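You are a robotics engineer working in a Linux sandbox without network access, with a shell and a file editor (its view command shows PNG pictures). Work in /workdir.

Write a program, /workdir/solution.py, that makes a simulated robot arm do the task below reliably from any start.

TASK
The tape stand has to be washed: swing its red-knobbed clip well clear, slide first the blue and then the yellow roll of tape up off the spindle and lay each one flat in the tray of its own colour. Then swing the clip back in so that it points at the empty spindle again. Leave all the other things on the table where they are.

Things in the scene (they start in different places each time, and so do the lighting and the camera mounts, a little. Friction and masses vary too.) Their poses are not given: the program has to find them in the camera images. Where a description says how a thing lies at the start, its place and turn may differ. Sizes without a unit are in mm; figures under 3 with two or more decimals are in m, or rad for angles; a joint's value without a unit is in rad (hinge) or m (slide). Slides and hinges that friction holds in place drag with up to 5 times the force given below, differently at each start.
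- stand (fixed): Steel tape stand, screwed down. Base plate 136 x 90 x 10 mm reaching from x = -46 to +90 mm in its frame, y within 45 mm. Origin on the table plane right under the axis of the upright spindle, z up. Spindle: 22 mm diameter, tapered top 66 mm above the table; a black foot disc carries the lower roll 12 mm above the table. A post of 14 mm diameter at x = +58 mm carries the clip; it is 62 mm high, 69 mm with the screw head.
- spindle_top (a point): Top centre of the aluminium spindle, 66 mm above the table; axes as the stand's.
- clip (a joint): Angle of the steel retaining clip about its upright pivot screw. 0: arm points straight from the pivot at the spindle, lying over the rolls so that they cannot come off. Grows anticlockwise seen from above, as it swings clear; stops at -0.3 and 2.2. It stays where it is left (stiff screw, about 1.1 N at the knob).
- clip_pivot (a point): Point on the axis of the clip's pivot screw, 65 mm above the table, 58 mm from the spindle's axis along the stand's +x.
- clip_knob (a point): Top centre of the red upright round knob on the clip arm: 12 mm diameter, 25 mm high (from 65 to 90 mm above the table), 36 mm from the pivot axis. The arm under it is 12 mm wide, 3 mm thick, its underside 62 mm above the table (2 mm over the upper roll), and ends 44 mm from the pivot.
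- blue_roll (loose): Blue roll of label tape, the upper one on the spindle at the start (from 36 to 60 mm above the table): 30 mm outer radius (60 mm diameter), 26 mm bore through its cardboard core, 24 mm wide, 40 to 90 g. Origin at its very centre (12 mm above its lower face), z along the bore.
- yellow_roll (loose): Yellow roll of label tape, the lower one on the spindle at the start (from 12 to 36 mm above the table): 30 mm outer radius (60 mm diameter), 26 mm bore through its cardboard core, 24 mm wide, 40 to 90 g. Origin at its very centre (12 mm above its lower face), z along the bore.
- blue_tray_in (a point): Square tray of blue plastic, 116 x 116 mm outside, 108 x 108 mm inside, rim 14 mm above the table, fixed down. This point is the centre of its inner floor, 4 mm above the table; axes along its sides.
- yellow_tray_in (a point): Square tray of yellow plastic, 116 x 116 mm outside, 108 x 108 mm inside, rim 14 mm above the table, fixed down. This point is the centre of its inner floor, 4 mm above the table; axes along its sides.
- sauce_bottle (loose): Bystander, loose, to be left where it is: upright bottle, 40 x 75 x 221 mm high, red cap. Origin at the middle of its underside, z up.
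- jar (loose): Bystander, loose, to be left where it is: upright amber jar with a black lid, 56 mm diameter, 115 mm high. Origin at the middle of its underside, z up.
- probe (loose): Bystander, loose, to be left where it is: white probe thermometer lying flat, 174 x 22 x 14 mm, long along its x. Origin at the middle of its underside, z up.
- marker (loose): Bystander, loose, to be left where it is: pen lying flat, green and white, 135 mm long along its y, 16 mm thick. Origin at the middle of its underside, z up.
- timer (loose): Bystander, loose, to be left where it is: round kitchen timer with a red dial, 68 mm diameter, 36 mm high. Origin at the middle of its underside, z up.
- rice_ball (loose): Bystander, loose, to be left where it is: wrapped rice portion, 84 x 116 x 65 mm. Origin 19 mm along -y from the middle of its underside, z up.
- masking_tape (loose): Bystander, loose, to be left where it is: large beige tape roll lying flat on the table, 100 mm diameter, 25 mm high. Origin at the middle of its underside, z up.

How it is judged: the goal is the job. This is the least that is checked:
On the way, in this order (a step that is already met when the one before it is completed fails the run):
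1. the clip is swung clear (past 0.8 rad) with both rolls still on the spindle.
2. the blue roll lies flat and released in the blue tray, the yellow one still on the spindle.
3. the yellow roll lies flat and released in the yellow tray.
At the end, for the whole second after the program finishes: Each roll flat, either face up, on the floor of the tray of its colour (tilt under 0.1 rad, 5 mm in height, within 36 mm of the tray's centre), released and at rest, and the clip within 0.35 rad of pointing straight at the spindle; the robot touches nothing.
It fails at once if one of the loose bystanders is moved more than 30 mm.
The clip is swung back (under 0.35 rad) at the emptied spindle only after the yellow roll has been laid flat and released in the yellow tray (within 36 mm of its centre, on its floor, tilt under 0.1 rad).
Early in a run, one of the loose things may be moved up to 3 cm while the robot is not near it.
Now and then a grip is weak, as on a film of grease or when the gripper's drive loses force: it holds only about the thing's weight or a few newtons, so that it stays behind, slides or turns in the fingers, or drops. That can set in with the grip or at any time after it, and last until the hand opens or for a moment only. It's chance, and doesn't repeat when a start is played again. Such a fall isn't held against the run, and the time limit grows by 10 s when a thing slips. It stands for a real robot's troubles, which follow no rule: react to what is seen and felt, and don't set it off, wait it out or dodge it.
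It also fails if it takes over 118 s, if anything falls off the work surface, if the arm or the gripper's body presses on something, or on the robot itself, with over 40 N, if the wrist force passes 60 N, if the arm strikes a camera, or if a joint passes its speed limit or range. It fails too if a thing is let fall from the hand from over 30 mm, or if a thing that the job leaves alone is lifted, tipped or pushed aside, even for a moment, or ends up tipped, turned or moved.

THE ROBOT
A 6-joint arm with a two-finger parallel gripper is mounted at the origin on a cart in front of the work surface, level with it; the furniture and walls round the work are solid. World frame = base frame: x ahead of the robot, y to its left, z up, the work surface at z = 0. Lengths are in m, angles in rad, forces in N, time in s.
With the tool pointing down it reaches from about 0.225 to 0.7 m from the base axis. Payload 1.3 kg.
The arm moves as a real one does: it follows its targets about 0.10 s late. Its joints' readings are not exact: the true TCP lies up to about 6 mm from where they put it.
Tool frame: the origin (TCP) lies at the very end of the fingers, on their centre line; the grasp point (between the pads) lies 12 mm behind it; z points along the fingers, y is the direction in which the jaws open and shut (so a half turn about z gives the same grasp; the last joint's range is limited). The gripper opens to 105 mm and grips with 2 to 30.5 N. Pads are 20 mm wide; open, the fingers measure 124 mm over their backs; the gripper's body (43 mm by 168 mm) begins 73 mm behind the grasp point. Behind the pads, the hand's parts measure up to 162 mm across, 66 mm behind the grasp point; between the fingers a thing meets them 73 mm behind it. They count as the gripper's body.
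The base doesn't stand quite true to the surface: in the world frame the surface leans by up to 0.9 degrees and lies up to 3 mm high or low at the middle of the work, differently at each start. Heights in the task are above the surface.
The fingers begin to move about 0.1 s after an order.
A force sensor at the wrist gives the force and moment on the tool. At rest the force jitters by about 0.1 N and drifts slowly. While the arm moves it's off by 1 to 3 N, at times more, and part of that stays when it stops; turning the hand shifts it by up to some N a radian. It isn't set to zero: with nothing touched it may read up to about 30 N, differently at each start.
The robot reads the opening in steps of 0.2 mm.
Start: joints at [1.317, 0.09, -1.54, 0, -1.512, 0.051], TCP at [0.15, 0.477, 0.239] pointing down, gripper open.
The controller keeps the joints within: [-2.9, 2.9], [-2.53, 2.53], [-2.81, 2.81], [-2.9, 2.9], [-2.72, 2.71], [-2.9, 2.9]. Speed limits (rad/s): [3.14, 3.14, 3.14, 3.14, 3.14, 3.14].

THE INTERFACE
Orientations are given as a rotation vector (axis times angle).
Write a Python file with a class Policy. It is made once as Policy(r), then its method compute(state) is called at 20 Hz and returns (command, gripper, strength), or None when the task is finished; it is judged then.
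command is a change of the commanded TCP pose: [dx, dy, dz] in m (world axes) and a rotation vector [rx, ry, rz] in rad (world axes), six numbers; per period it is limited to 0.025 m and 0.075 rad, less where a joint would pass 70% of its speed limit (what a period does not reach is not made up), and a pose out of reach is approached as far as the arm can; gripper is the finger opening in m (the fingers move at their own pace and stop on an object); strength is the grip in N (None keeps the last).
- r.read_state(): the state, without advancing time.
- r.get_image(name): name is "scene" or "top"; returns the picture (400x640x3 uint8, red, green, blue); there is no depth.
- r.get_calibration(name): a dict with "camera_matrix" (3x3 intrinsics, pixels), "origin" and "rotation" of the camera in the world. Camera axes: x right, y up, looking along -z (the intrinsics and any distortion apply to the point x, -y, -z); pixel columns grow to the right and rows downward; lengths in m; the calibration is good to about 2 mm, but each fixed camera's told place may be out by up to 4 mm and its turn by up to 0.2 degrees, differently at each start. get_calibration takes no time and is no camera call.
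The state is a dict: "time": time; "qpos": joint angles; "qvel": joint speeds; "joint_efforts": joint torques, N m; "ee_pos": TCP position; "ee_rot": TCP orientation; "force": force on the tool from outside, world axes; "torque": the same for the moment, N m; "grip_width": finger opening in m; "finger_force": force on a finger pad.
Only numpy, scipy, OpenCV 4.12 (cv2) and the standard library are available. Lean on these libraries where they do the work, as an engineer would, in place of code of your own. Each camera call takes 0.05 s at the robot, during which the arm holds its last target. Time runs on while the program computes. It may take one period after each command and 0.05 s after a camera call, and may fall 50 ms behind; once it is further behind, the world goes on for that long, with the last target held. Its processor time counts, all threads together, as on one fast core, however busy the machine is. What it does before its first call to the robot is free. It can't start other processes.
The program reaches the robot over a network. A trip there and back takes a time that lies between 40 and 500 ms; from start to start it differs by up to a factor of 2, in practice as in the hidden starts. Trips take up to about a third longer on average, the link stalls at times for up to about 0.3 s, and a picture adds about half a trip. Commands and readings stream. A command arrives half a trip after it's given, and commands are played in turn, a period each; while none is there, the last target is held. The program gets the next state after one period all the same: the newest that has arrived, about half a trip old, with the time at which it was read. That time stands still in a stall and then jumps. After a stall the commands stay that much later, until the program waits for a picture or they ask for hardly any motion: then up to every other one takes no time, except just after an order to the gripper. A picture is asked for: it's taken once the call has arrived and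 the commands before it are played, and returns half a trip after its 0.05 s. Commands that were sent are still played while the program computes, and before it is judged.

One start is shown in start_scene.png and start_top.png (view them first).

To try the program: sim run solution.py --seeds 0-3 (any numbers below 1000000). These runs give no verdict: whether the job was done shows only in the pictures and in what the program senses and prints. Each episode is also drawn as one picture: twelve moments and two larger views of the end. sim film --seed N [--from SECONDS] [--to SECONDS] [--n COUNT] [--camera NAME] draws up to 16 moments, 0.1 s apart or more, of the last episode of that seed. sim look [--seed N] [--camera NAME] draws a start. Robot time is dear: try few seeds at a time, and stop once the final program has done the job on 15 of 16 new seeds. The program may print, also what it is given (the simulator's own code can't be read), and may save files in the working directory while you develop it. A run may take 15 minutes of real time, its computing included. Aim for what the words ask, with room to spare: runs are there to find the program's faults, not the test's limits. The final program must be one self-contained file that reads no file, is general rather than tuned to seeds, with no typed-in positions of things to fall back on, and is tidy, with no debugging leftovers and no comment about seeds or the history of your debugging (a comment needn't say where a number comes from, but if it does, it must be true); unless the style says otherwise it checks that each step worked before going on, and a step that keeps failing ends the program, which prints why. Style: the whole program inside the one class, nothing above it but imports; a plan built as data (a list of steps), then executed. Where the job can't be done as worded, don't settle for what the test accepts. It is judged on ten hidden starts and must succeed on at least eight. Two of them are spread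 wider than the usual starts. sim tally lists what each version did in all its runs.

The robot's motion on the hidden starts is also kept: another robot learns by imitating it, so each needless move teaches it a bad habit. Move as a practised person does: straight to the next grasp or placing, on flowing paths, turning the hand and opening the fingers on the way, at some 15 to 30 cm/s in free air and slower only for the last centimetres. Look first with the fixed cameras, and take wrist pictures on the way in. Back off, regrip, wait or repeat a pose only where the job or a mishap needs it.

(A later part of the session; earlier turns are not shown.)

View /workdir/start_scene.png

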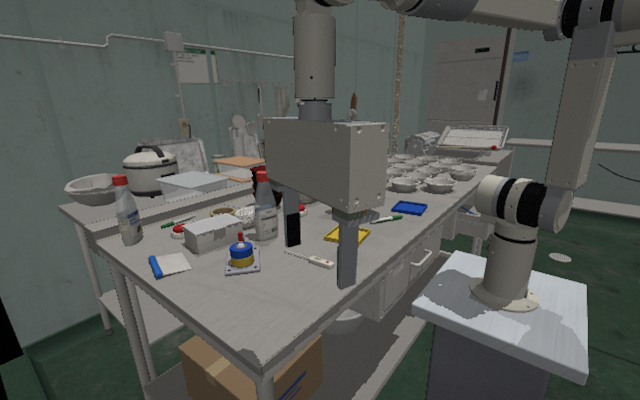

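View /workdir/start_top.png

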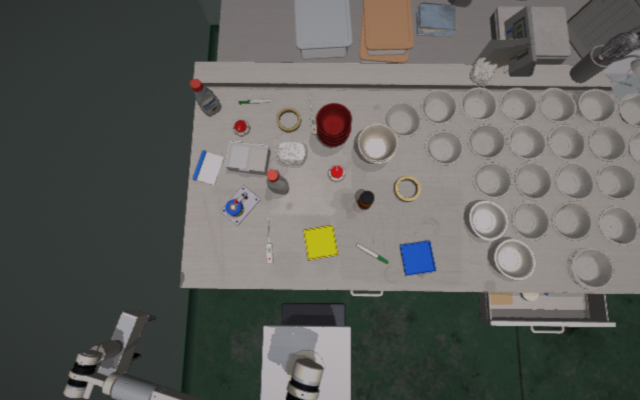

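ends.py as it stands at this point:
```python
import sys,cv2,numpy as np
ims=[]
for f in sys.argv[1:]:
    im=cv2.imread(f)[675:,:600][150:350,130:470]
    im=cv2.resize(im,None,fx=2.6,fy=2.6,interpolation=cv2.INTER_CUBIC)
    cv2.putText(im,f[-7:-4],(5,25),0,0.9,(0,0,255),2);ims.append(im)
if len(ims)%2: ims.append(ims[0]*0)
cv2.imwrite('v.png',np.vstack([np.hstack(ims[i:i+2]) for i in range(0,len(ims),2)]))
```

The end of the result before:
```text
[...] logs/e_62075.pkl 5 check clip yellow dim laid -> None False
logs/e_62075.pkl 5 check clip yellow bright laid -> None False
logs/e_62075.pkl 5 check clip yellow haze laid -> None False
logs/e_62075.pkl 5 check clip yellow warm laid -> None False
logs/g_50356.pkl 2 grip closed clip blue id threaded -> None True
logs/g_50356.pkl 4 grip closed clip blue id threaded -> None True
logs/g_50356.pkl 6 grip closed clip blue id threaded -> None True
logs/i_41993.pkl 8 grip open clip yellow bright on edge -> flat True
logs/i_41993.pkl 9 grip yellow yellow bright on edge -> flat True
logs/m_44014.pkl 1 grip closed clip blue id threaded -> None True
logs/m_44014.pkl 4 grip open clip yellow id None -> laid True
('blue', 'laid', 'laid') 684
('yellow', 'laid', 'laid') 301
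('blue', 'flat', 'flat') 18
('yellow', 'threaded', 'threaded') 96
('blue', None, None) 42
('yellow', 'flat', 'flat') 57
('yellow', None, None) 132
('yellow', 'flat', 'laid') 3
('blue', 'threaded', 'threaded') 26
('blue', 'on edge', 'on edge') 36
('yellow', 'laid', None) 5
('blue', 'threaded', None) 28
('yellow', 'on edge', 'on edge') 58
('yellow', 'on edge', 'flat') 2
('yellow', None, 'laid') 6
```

```bash
cd /workdir && md5sum solution.py && sim run solution.py --seeds 300-305 2>&1 | grep -v "printed:"; python3 ends.py $(ls pics/film_*_30[0-5].png)
```

View /workdir/v.png

```text
1887941984e4a87d89d712d83f4cce8c  solution.py
seed 300: ran (26.42 s, 0.34 s of it while the program computed)
  peaks (forces smoothed over 0.04 s; joint_speed as a share of its limit): {'wrist_N': 9.88, 'joint_speed': 0.44}
    Done.
seed 301: ran (27.0 s, 0.45 s of it while the program computed)
  peaks (forces smoothed over 0.04 s; joint_speed as a share of its limit): {'wrist_N': 9.42, 'joint_speed': 0.4}
    Done.
seed 302: ran (28.37 s, 0.48 s of it while the program computed)
  peaks (forces smoothed over 0.04 s; joint_speed as a share of its limit): {'wrist_N': 9.21, 'joint_speed': 0.42}
    Done.
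seed 303: ran (32.37 s, 0.5 s of it while the program computed)
  peaks (forces smoothed over 0.04 s; joint_speed as a share of its limit): {'wrist_N': 10.31, 'joint_speed': 0.45}
    10.2 s, lay blue: the roll stayed behind on the spindle
    Done.
seed 304: ran (27.42 s)
  peaks (forces smoothed over 0.04 s; joint_speed as a share of its limit): {'wrist_N': 10.0, 'joint_speed': 0.44}
    Done.
seed 305: ran (27.67 s)
  peaks (forces smoothed over 0.04 s; joint_speed as a share of its limit): {'wrist_N': 11.05, 'joint_speed': 0.44}
    Done.
seed 300 drawn, picture: /workdir/pics/film_85_300.png
seed 301 drawn, picture: /workdir/pics/film_85_301.png
seed 302 drawn, picture: /workdir/pics/film_85_302.png
seed 303 drawn, picture: /workdir/pics/film_85_303.png
seed 304 drawn, picture: /workdir/pics/film_85_304.png
seed 305 drawn, picture: /workdir/pics/film_85_305.png
6 run
```

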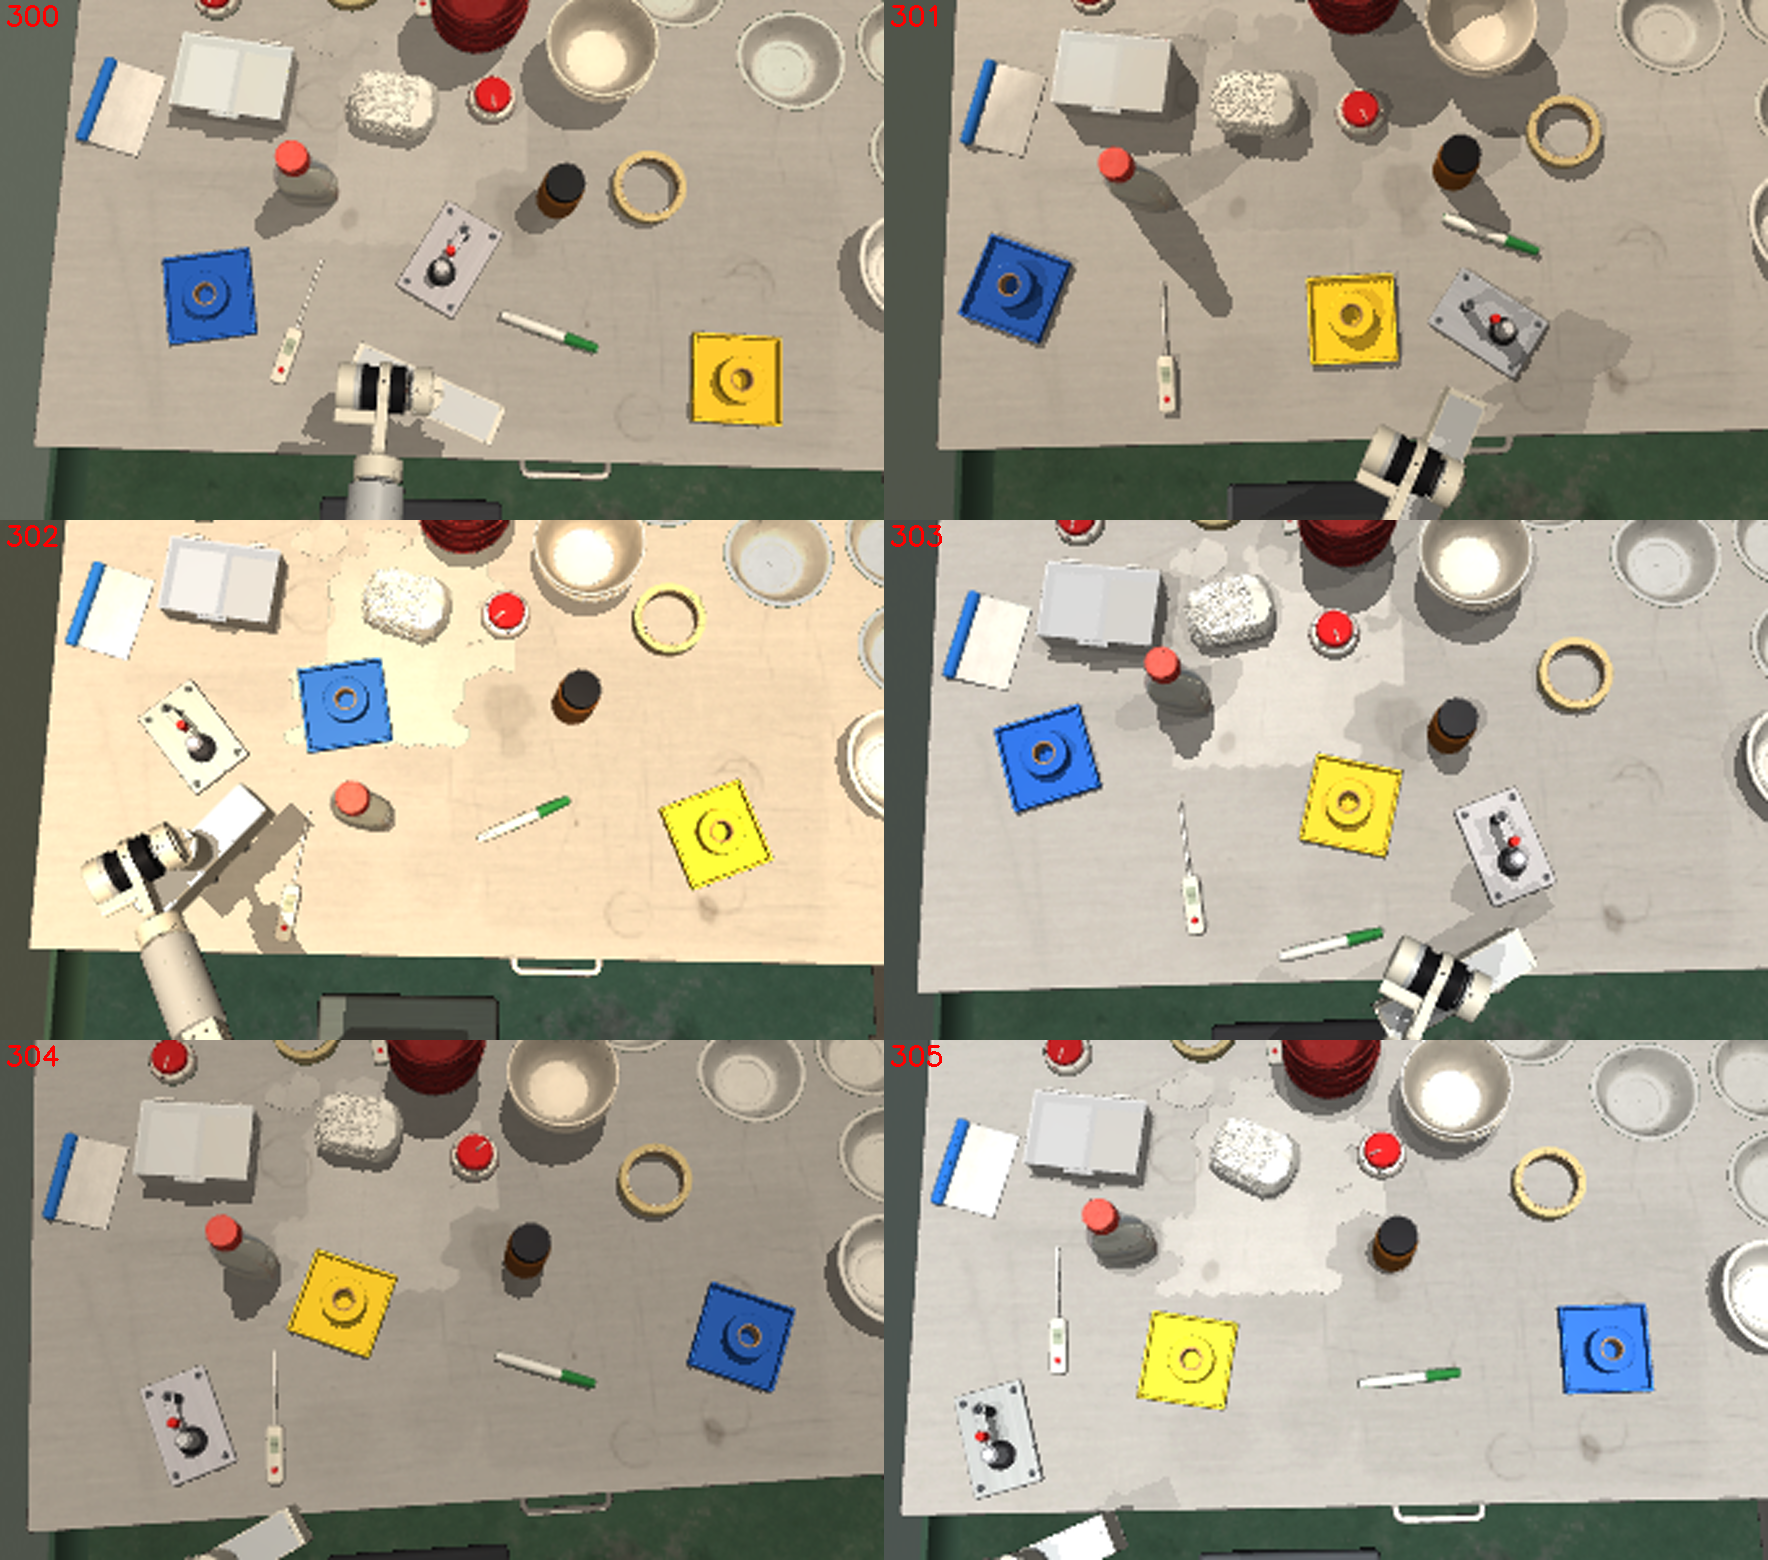

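```bash
cd /workdir && sim run solution.py --seeds 306-310 2>&1 | grep -v "printed:"; python3 ends.py $(ls pics/film_*_30[6-9].png pics/film_*_310.png)
```

View /workdir/v.png

```text
seed 306: ran (27.4 s, 0.19 s of it while the program computed)
  peaks (forces smoothed over 0.04 s; joint_speed as a share of its limit): {'wrist_N': 10.74, 'joint_speed': 0.41}
    Done.
seed 307: ran (30.72 s, 0.23 s of it while the program computed)
  peaks (forces smoothed over 0.04 s; joint_speed as a share of its limit): {'wrist_N': 9.43, 'joint_speed': 0.38}
    Done.
seed 308: ran (26.6 s, 0.16 s of it while the program computed)
  peaks (forces smoothed over 0.04 s; joint_speed as a share of its limit): {'wrist_N': 9.54, 'joint_speed': 0.42}
    Done.
seed 309: ran (28.72 s, 0.08 s of it while the program computed)
  peaks (forces smoothed over 0.04 s; joint_speed as a share of its limit): {'wrist_N': 9.88, 'joint_speed': 0.44}
    Done.
seed 310: ran (27.18 s)
  peaks (forces smoothed over 0.04 s; joint_speed as a share of its limit): {'wrist_N': 16.54, 'joint_speed': 0.42}
    Done.
seed 306 drawn, picture: /workdir/pics/film_90_306.png
seed 307 drawn, picture: /workdir/pics/film_90_307.png
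seed 308 drawn, picture: /workdir/pics/film_90_308.png
seed 309 drawn, picture: /workdir/pics/film_90_309.png
seed 310 drawn, picture: /workdir/pics/film_90_310.png
5 run
```

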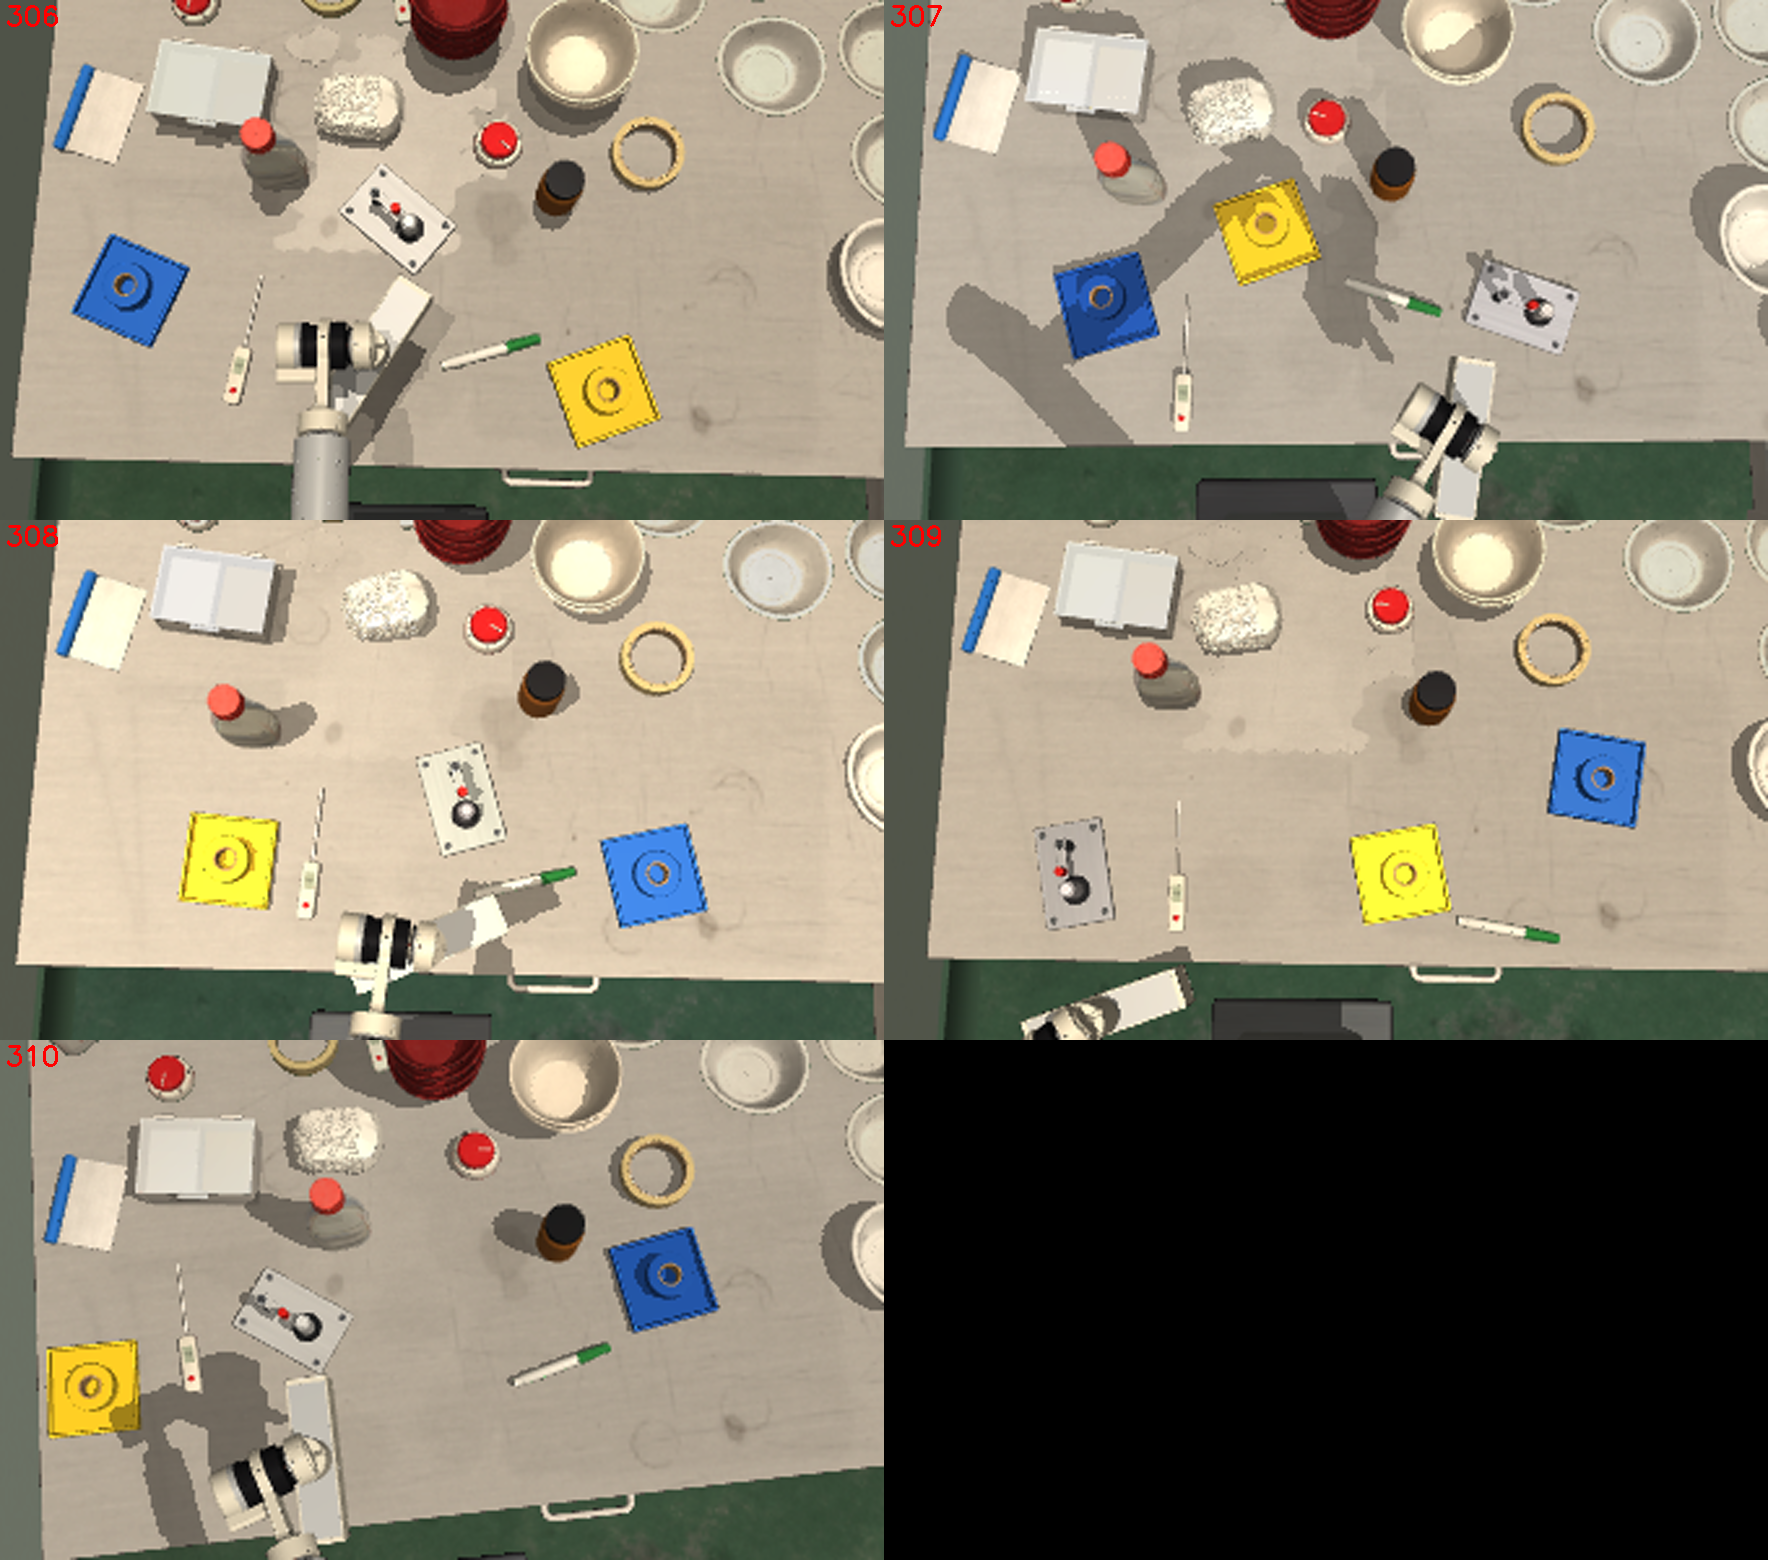

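```bash
cd /workdir && sim run solution.py --seeds 311-315 2>&1 | grep -v "printed:"; python3 ends.py $(ls pics/film_*_31[1-5].png)
```

View /workdir/v.png

```text
seed 311: ran (29.53 s, 0.33 s of it while the program computed)
  peaks (forces smoothed over 0.04 s; joint_speed as a share of its limit): {'wrist_N': 9.92, 'joint_speed': 0.42}
    9.6 s, lay blue: the roll stayed behind on the spindle
    Done.
seed 312: ran (26.74 s, 0.32 s of it while the program computed)
  peaks (forces smoothed over 0.04 s; joint_speed as a share of its limit): {'wrist_N': 14.2, 'joint_speed': 0.41}
    Done.
seed 313: ran (26.33 s, 0.43 s of it while the program computed)
  peaks (forces smoothed over 0.04 s; joint_speed as a share of its limit): {'wrist_N': 7.88, 'joint_speed': 0.44}
    Done.
seed 314: ran (31.28 s, 0.31 s of it while the program computed)
  peaks (forces smoothed over 0.04 s; joint_speed as a share of its limit): {'wrist_N': 8.08, 'joint_speed': 0.41}
    Done.
seed 315: ran (24.23 s)
  peaks (forces smoothed over 0.04 s; joint_speed as a share of its limit): {'wrist_N': 11.16, 'joint_speed': 0.36}
    Done.
seed 311 drawn, picture: /workdir/pics/film_95_311.png
seed 312 drawn, picture: /workdir/pics/film_95_312.png
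seed 313 drawn, picture: /workdir/pics/film_95_313.png
seed 314 drawn, picture: /workdir/pics/film_95_314.png
seed 315 drawn, picture: /workdir/pics/film_95_315.png
5 run
```

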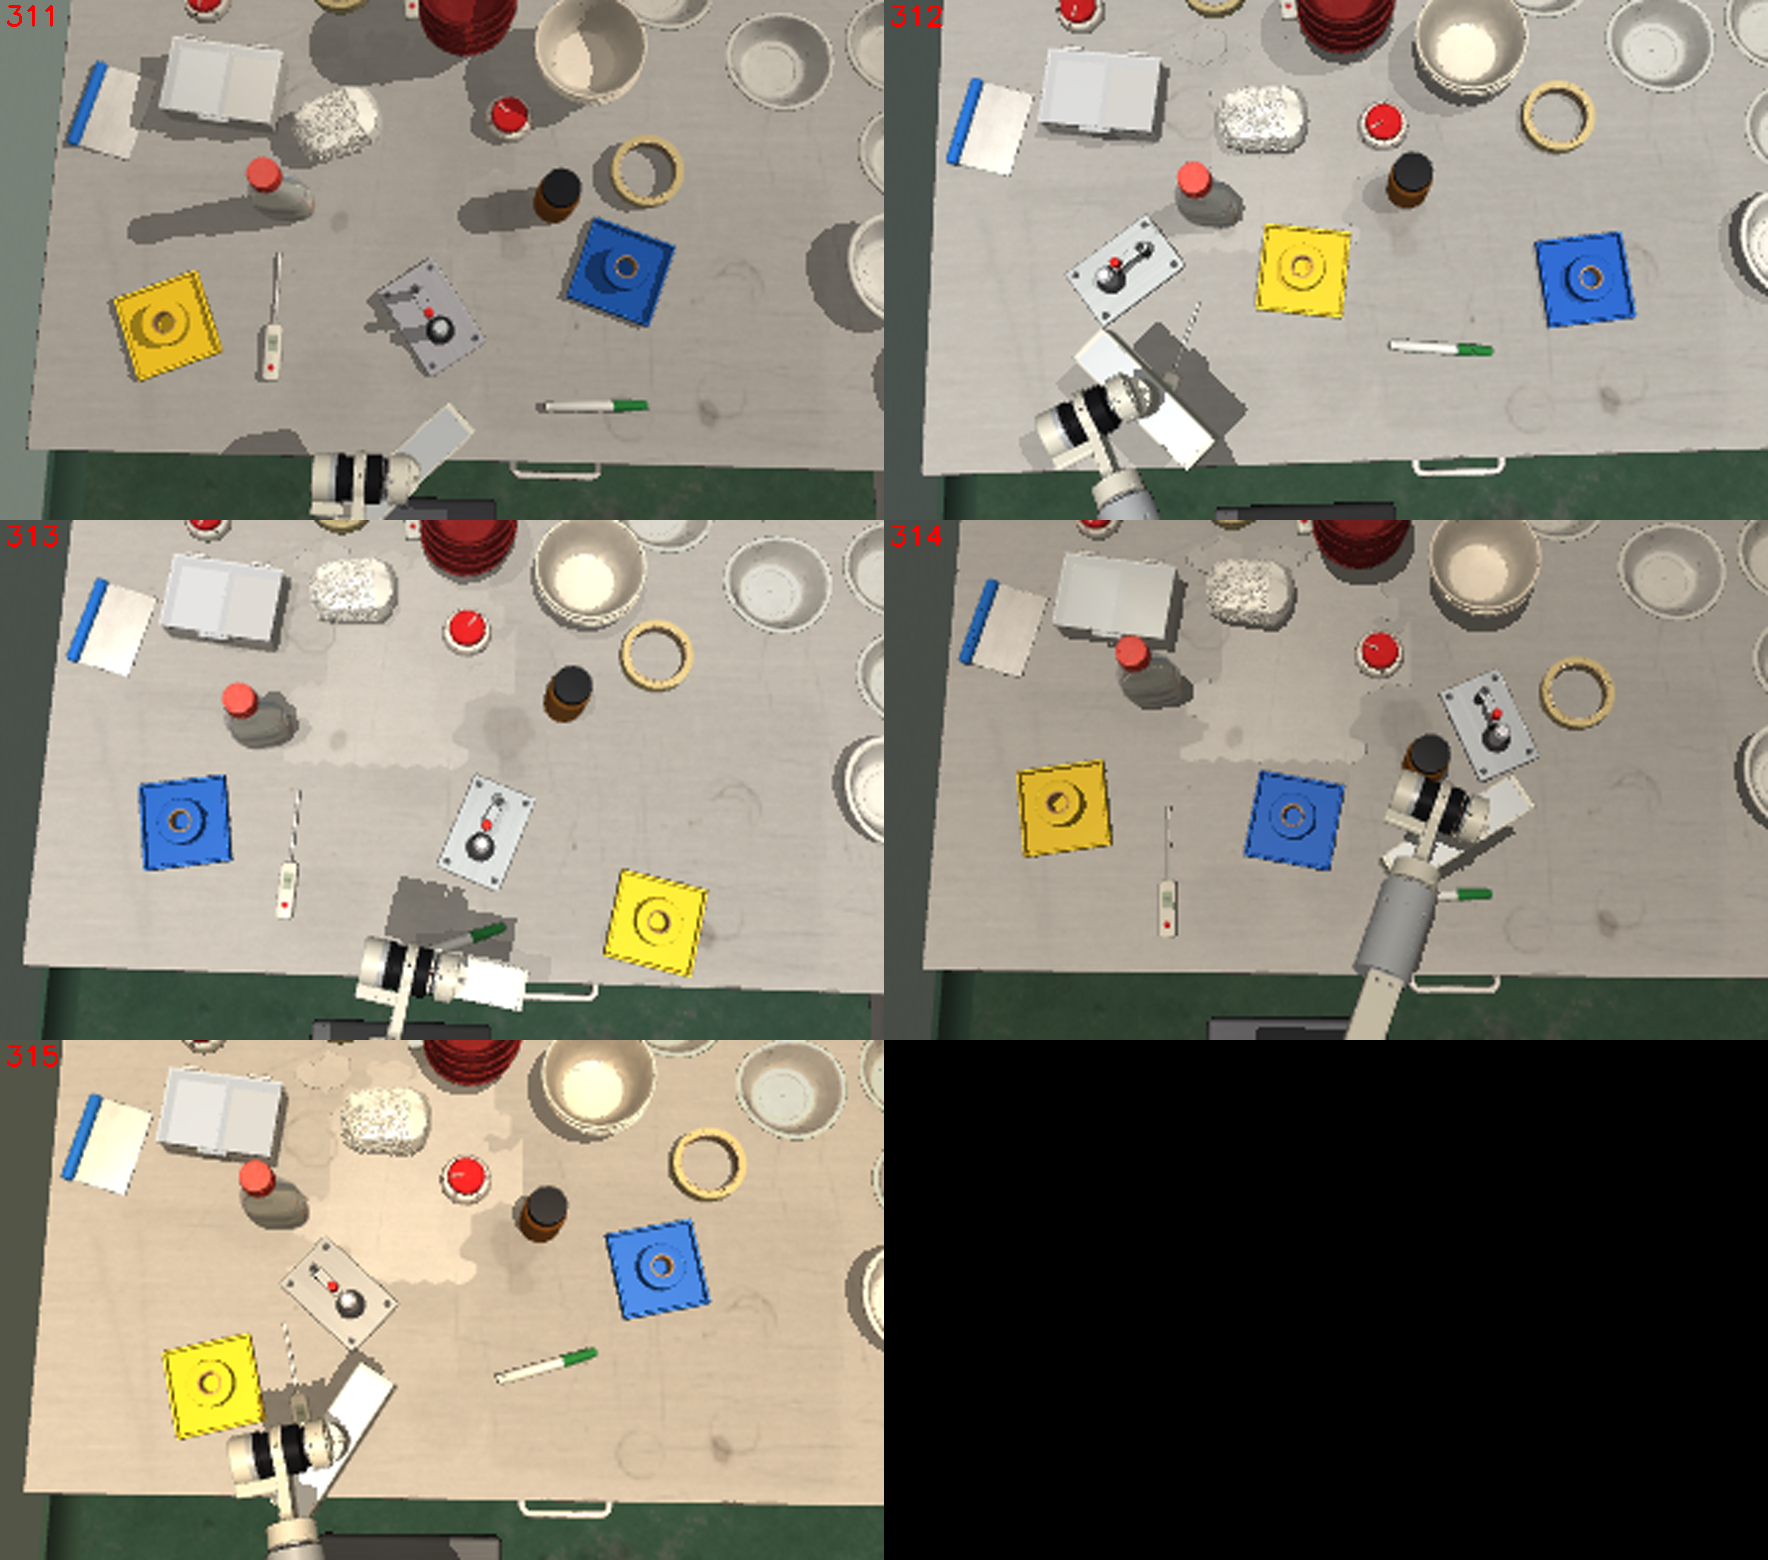

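```bash
cd /workdir && for s in 302 312 314; do sim film --seed $s --n 2 --camera top; done; sim tally | tail -40; md5sum solution.py; grep -n "seed\|debug\|open(" solution.py; head -10 solution.py
```

```text
picture: /workdir/pics/part_0_302.png
picture: /workdir/pics/part_1_312.png
picture: /workdir/pics/part_2_314.png
versions 1-8: 44 runs
version 9, dev.py: 4 runs, on seeds 9-10,15,18; peak wrist force 17 N, highest fall 0 mm, largest shift of a thing to be left alone 0 mm
version 10, dev.py: 1 runs, on seeds 7; peak wrist force 24 N, highest fall 64 mm, largest shift of a thing to be left alone 0 mm
version 11, dev.py: 2 runs, on seeds 1-2; peak wrist force 14 N, highest fall 0 mm, largest shift of a thing to be left alone 0 mm
version 12, dev.py: 1 runs, on seeds 1; peak wrist force 15 N, highest fall 5 mm, largest shift of a thing to be left alone 0 mm
version 13, dev.py: 1 runs, on seeds 1; peak wrist force 14 N, highest fall 4 mm, largest shift of a thing to be left alone 0 mm
version 14, solution.py: 8 runs, on seeds 100-107; peak wrist force 19 N, highest fall 0 mm, largest shift of a thing to be left alone 0 mm
version 15, dev.py: 2 runs, on seeds 103-104; peak wrist force 45 N, highest fall 12 mm, largest shift of a thing to be left alone 0 mm
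version 16, dev.py: 2 runs, on seeds 103-104; peak wrist force 16 N, highest fall 0 mm, largest shift of a thing to be left alone 0 mm
version 17, dev.py: 2 runs, on seeds 9,18; peak wrist force 12 N, highest fall 0 mm, largest shift of a thing to be left alone 0 mm
version 18, solution.py: 11 runs, on seeds 200-210; peak wrist force 14 N, highest fall 0 mm, largest shift of a thing to be left alone 0 mm
version 19, dev.py: 1 runs, on seeds 206; peak wrist force 14 N, highest fall 0 mm, largest shift of a thing to be left alone 0 mm
version 20, solution.py as it stands: 16 runs, on seeds 300-315; peak wrist force 16 N, highest fall 0 mm, largest shift of a thing to be left alone 0 mm
1887941984e4a87d89d712d83f4cce8c  solution.py
from itertools import product
from types import SimpleNamespace

import cv2
import numpy as np
from scipy import ndimage, optimize
from scipy.spatial.transform import Rotation


class Policy:
```

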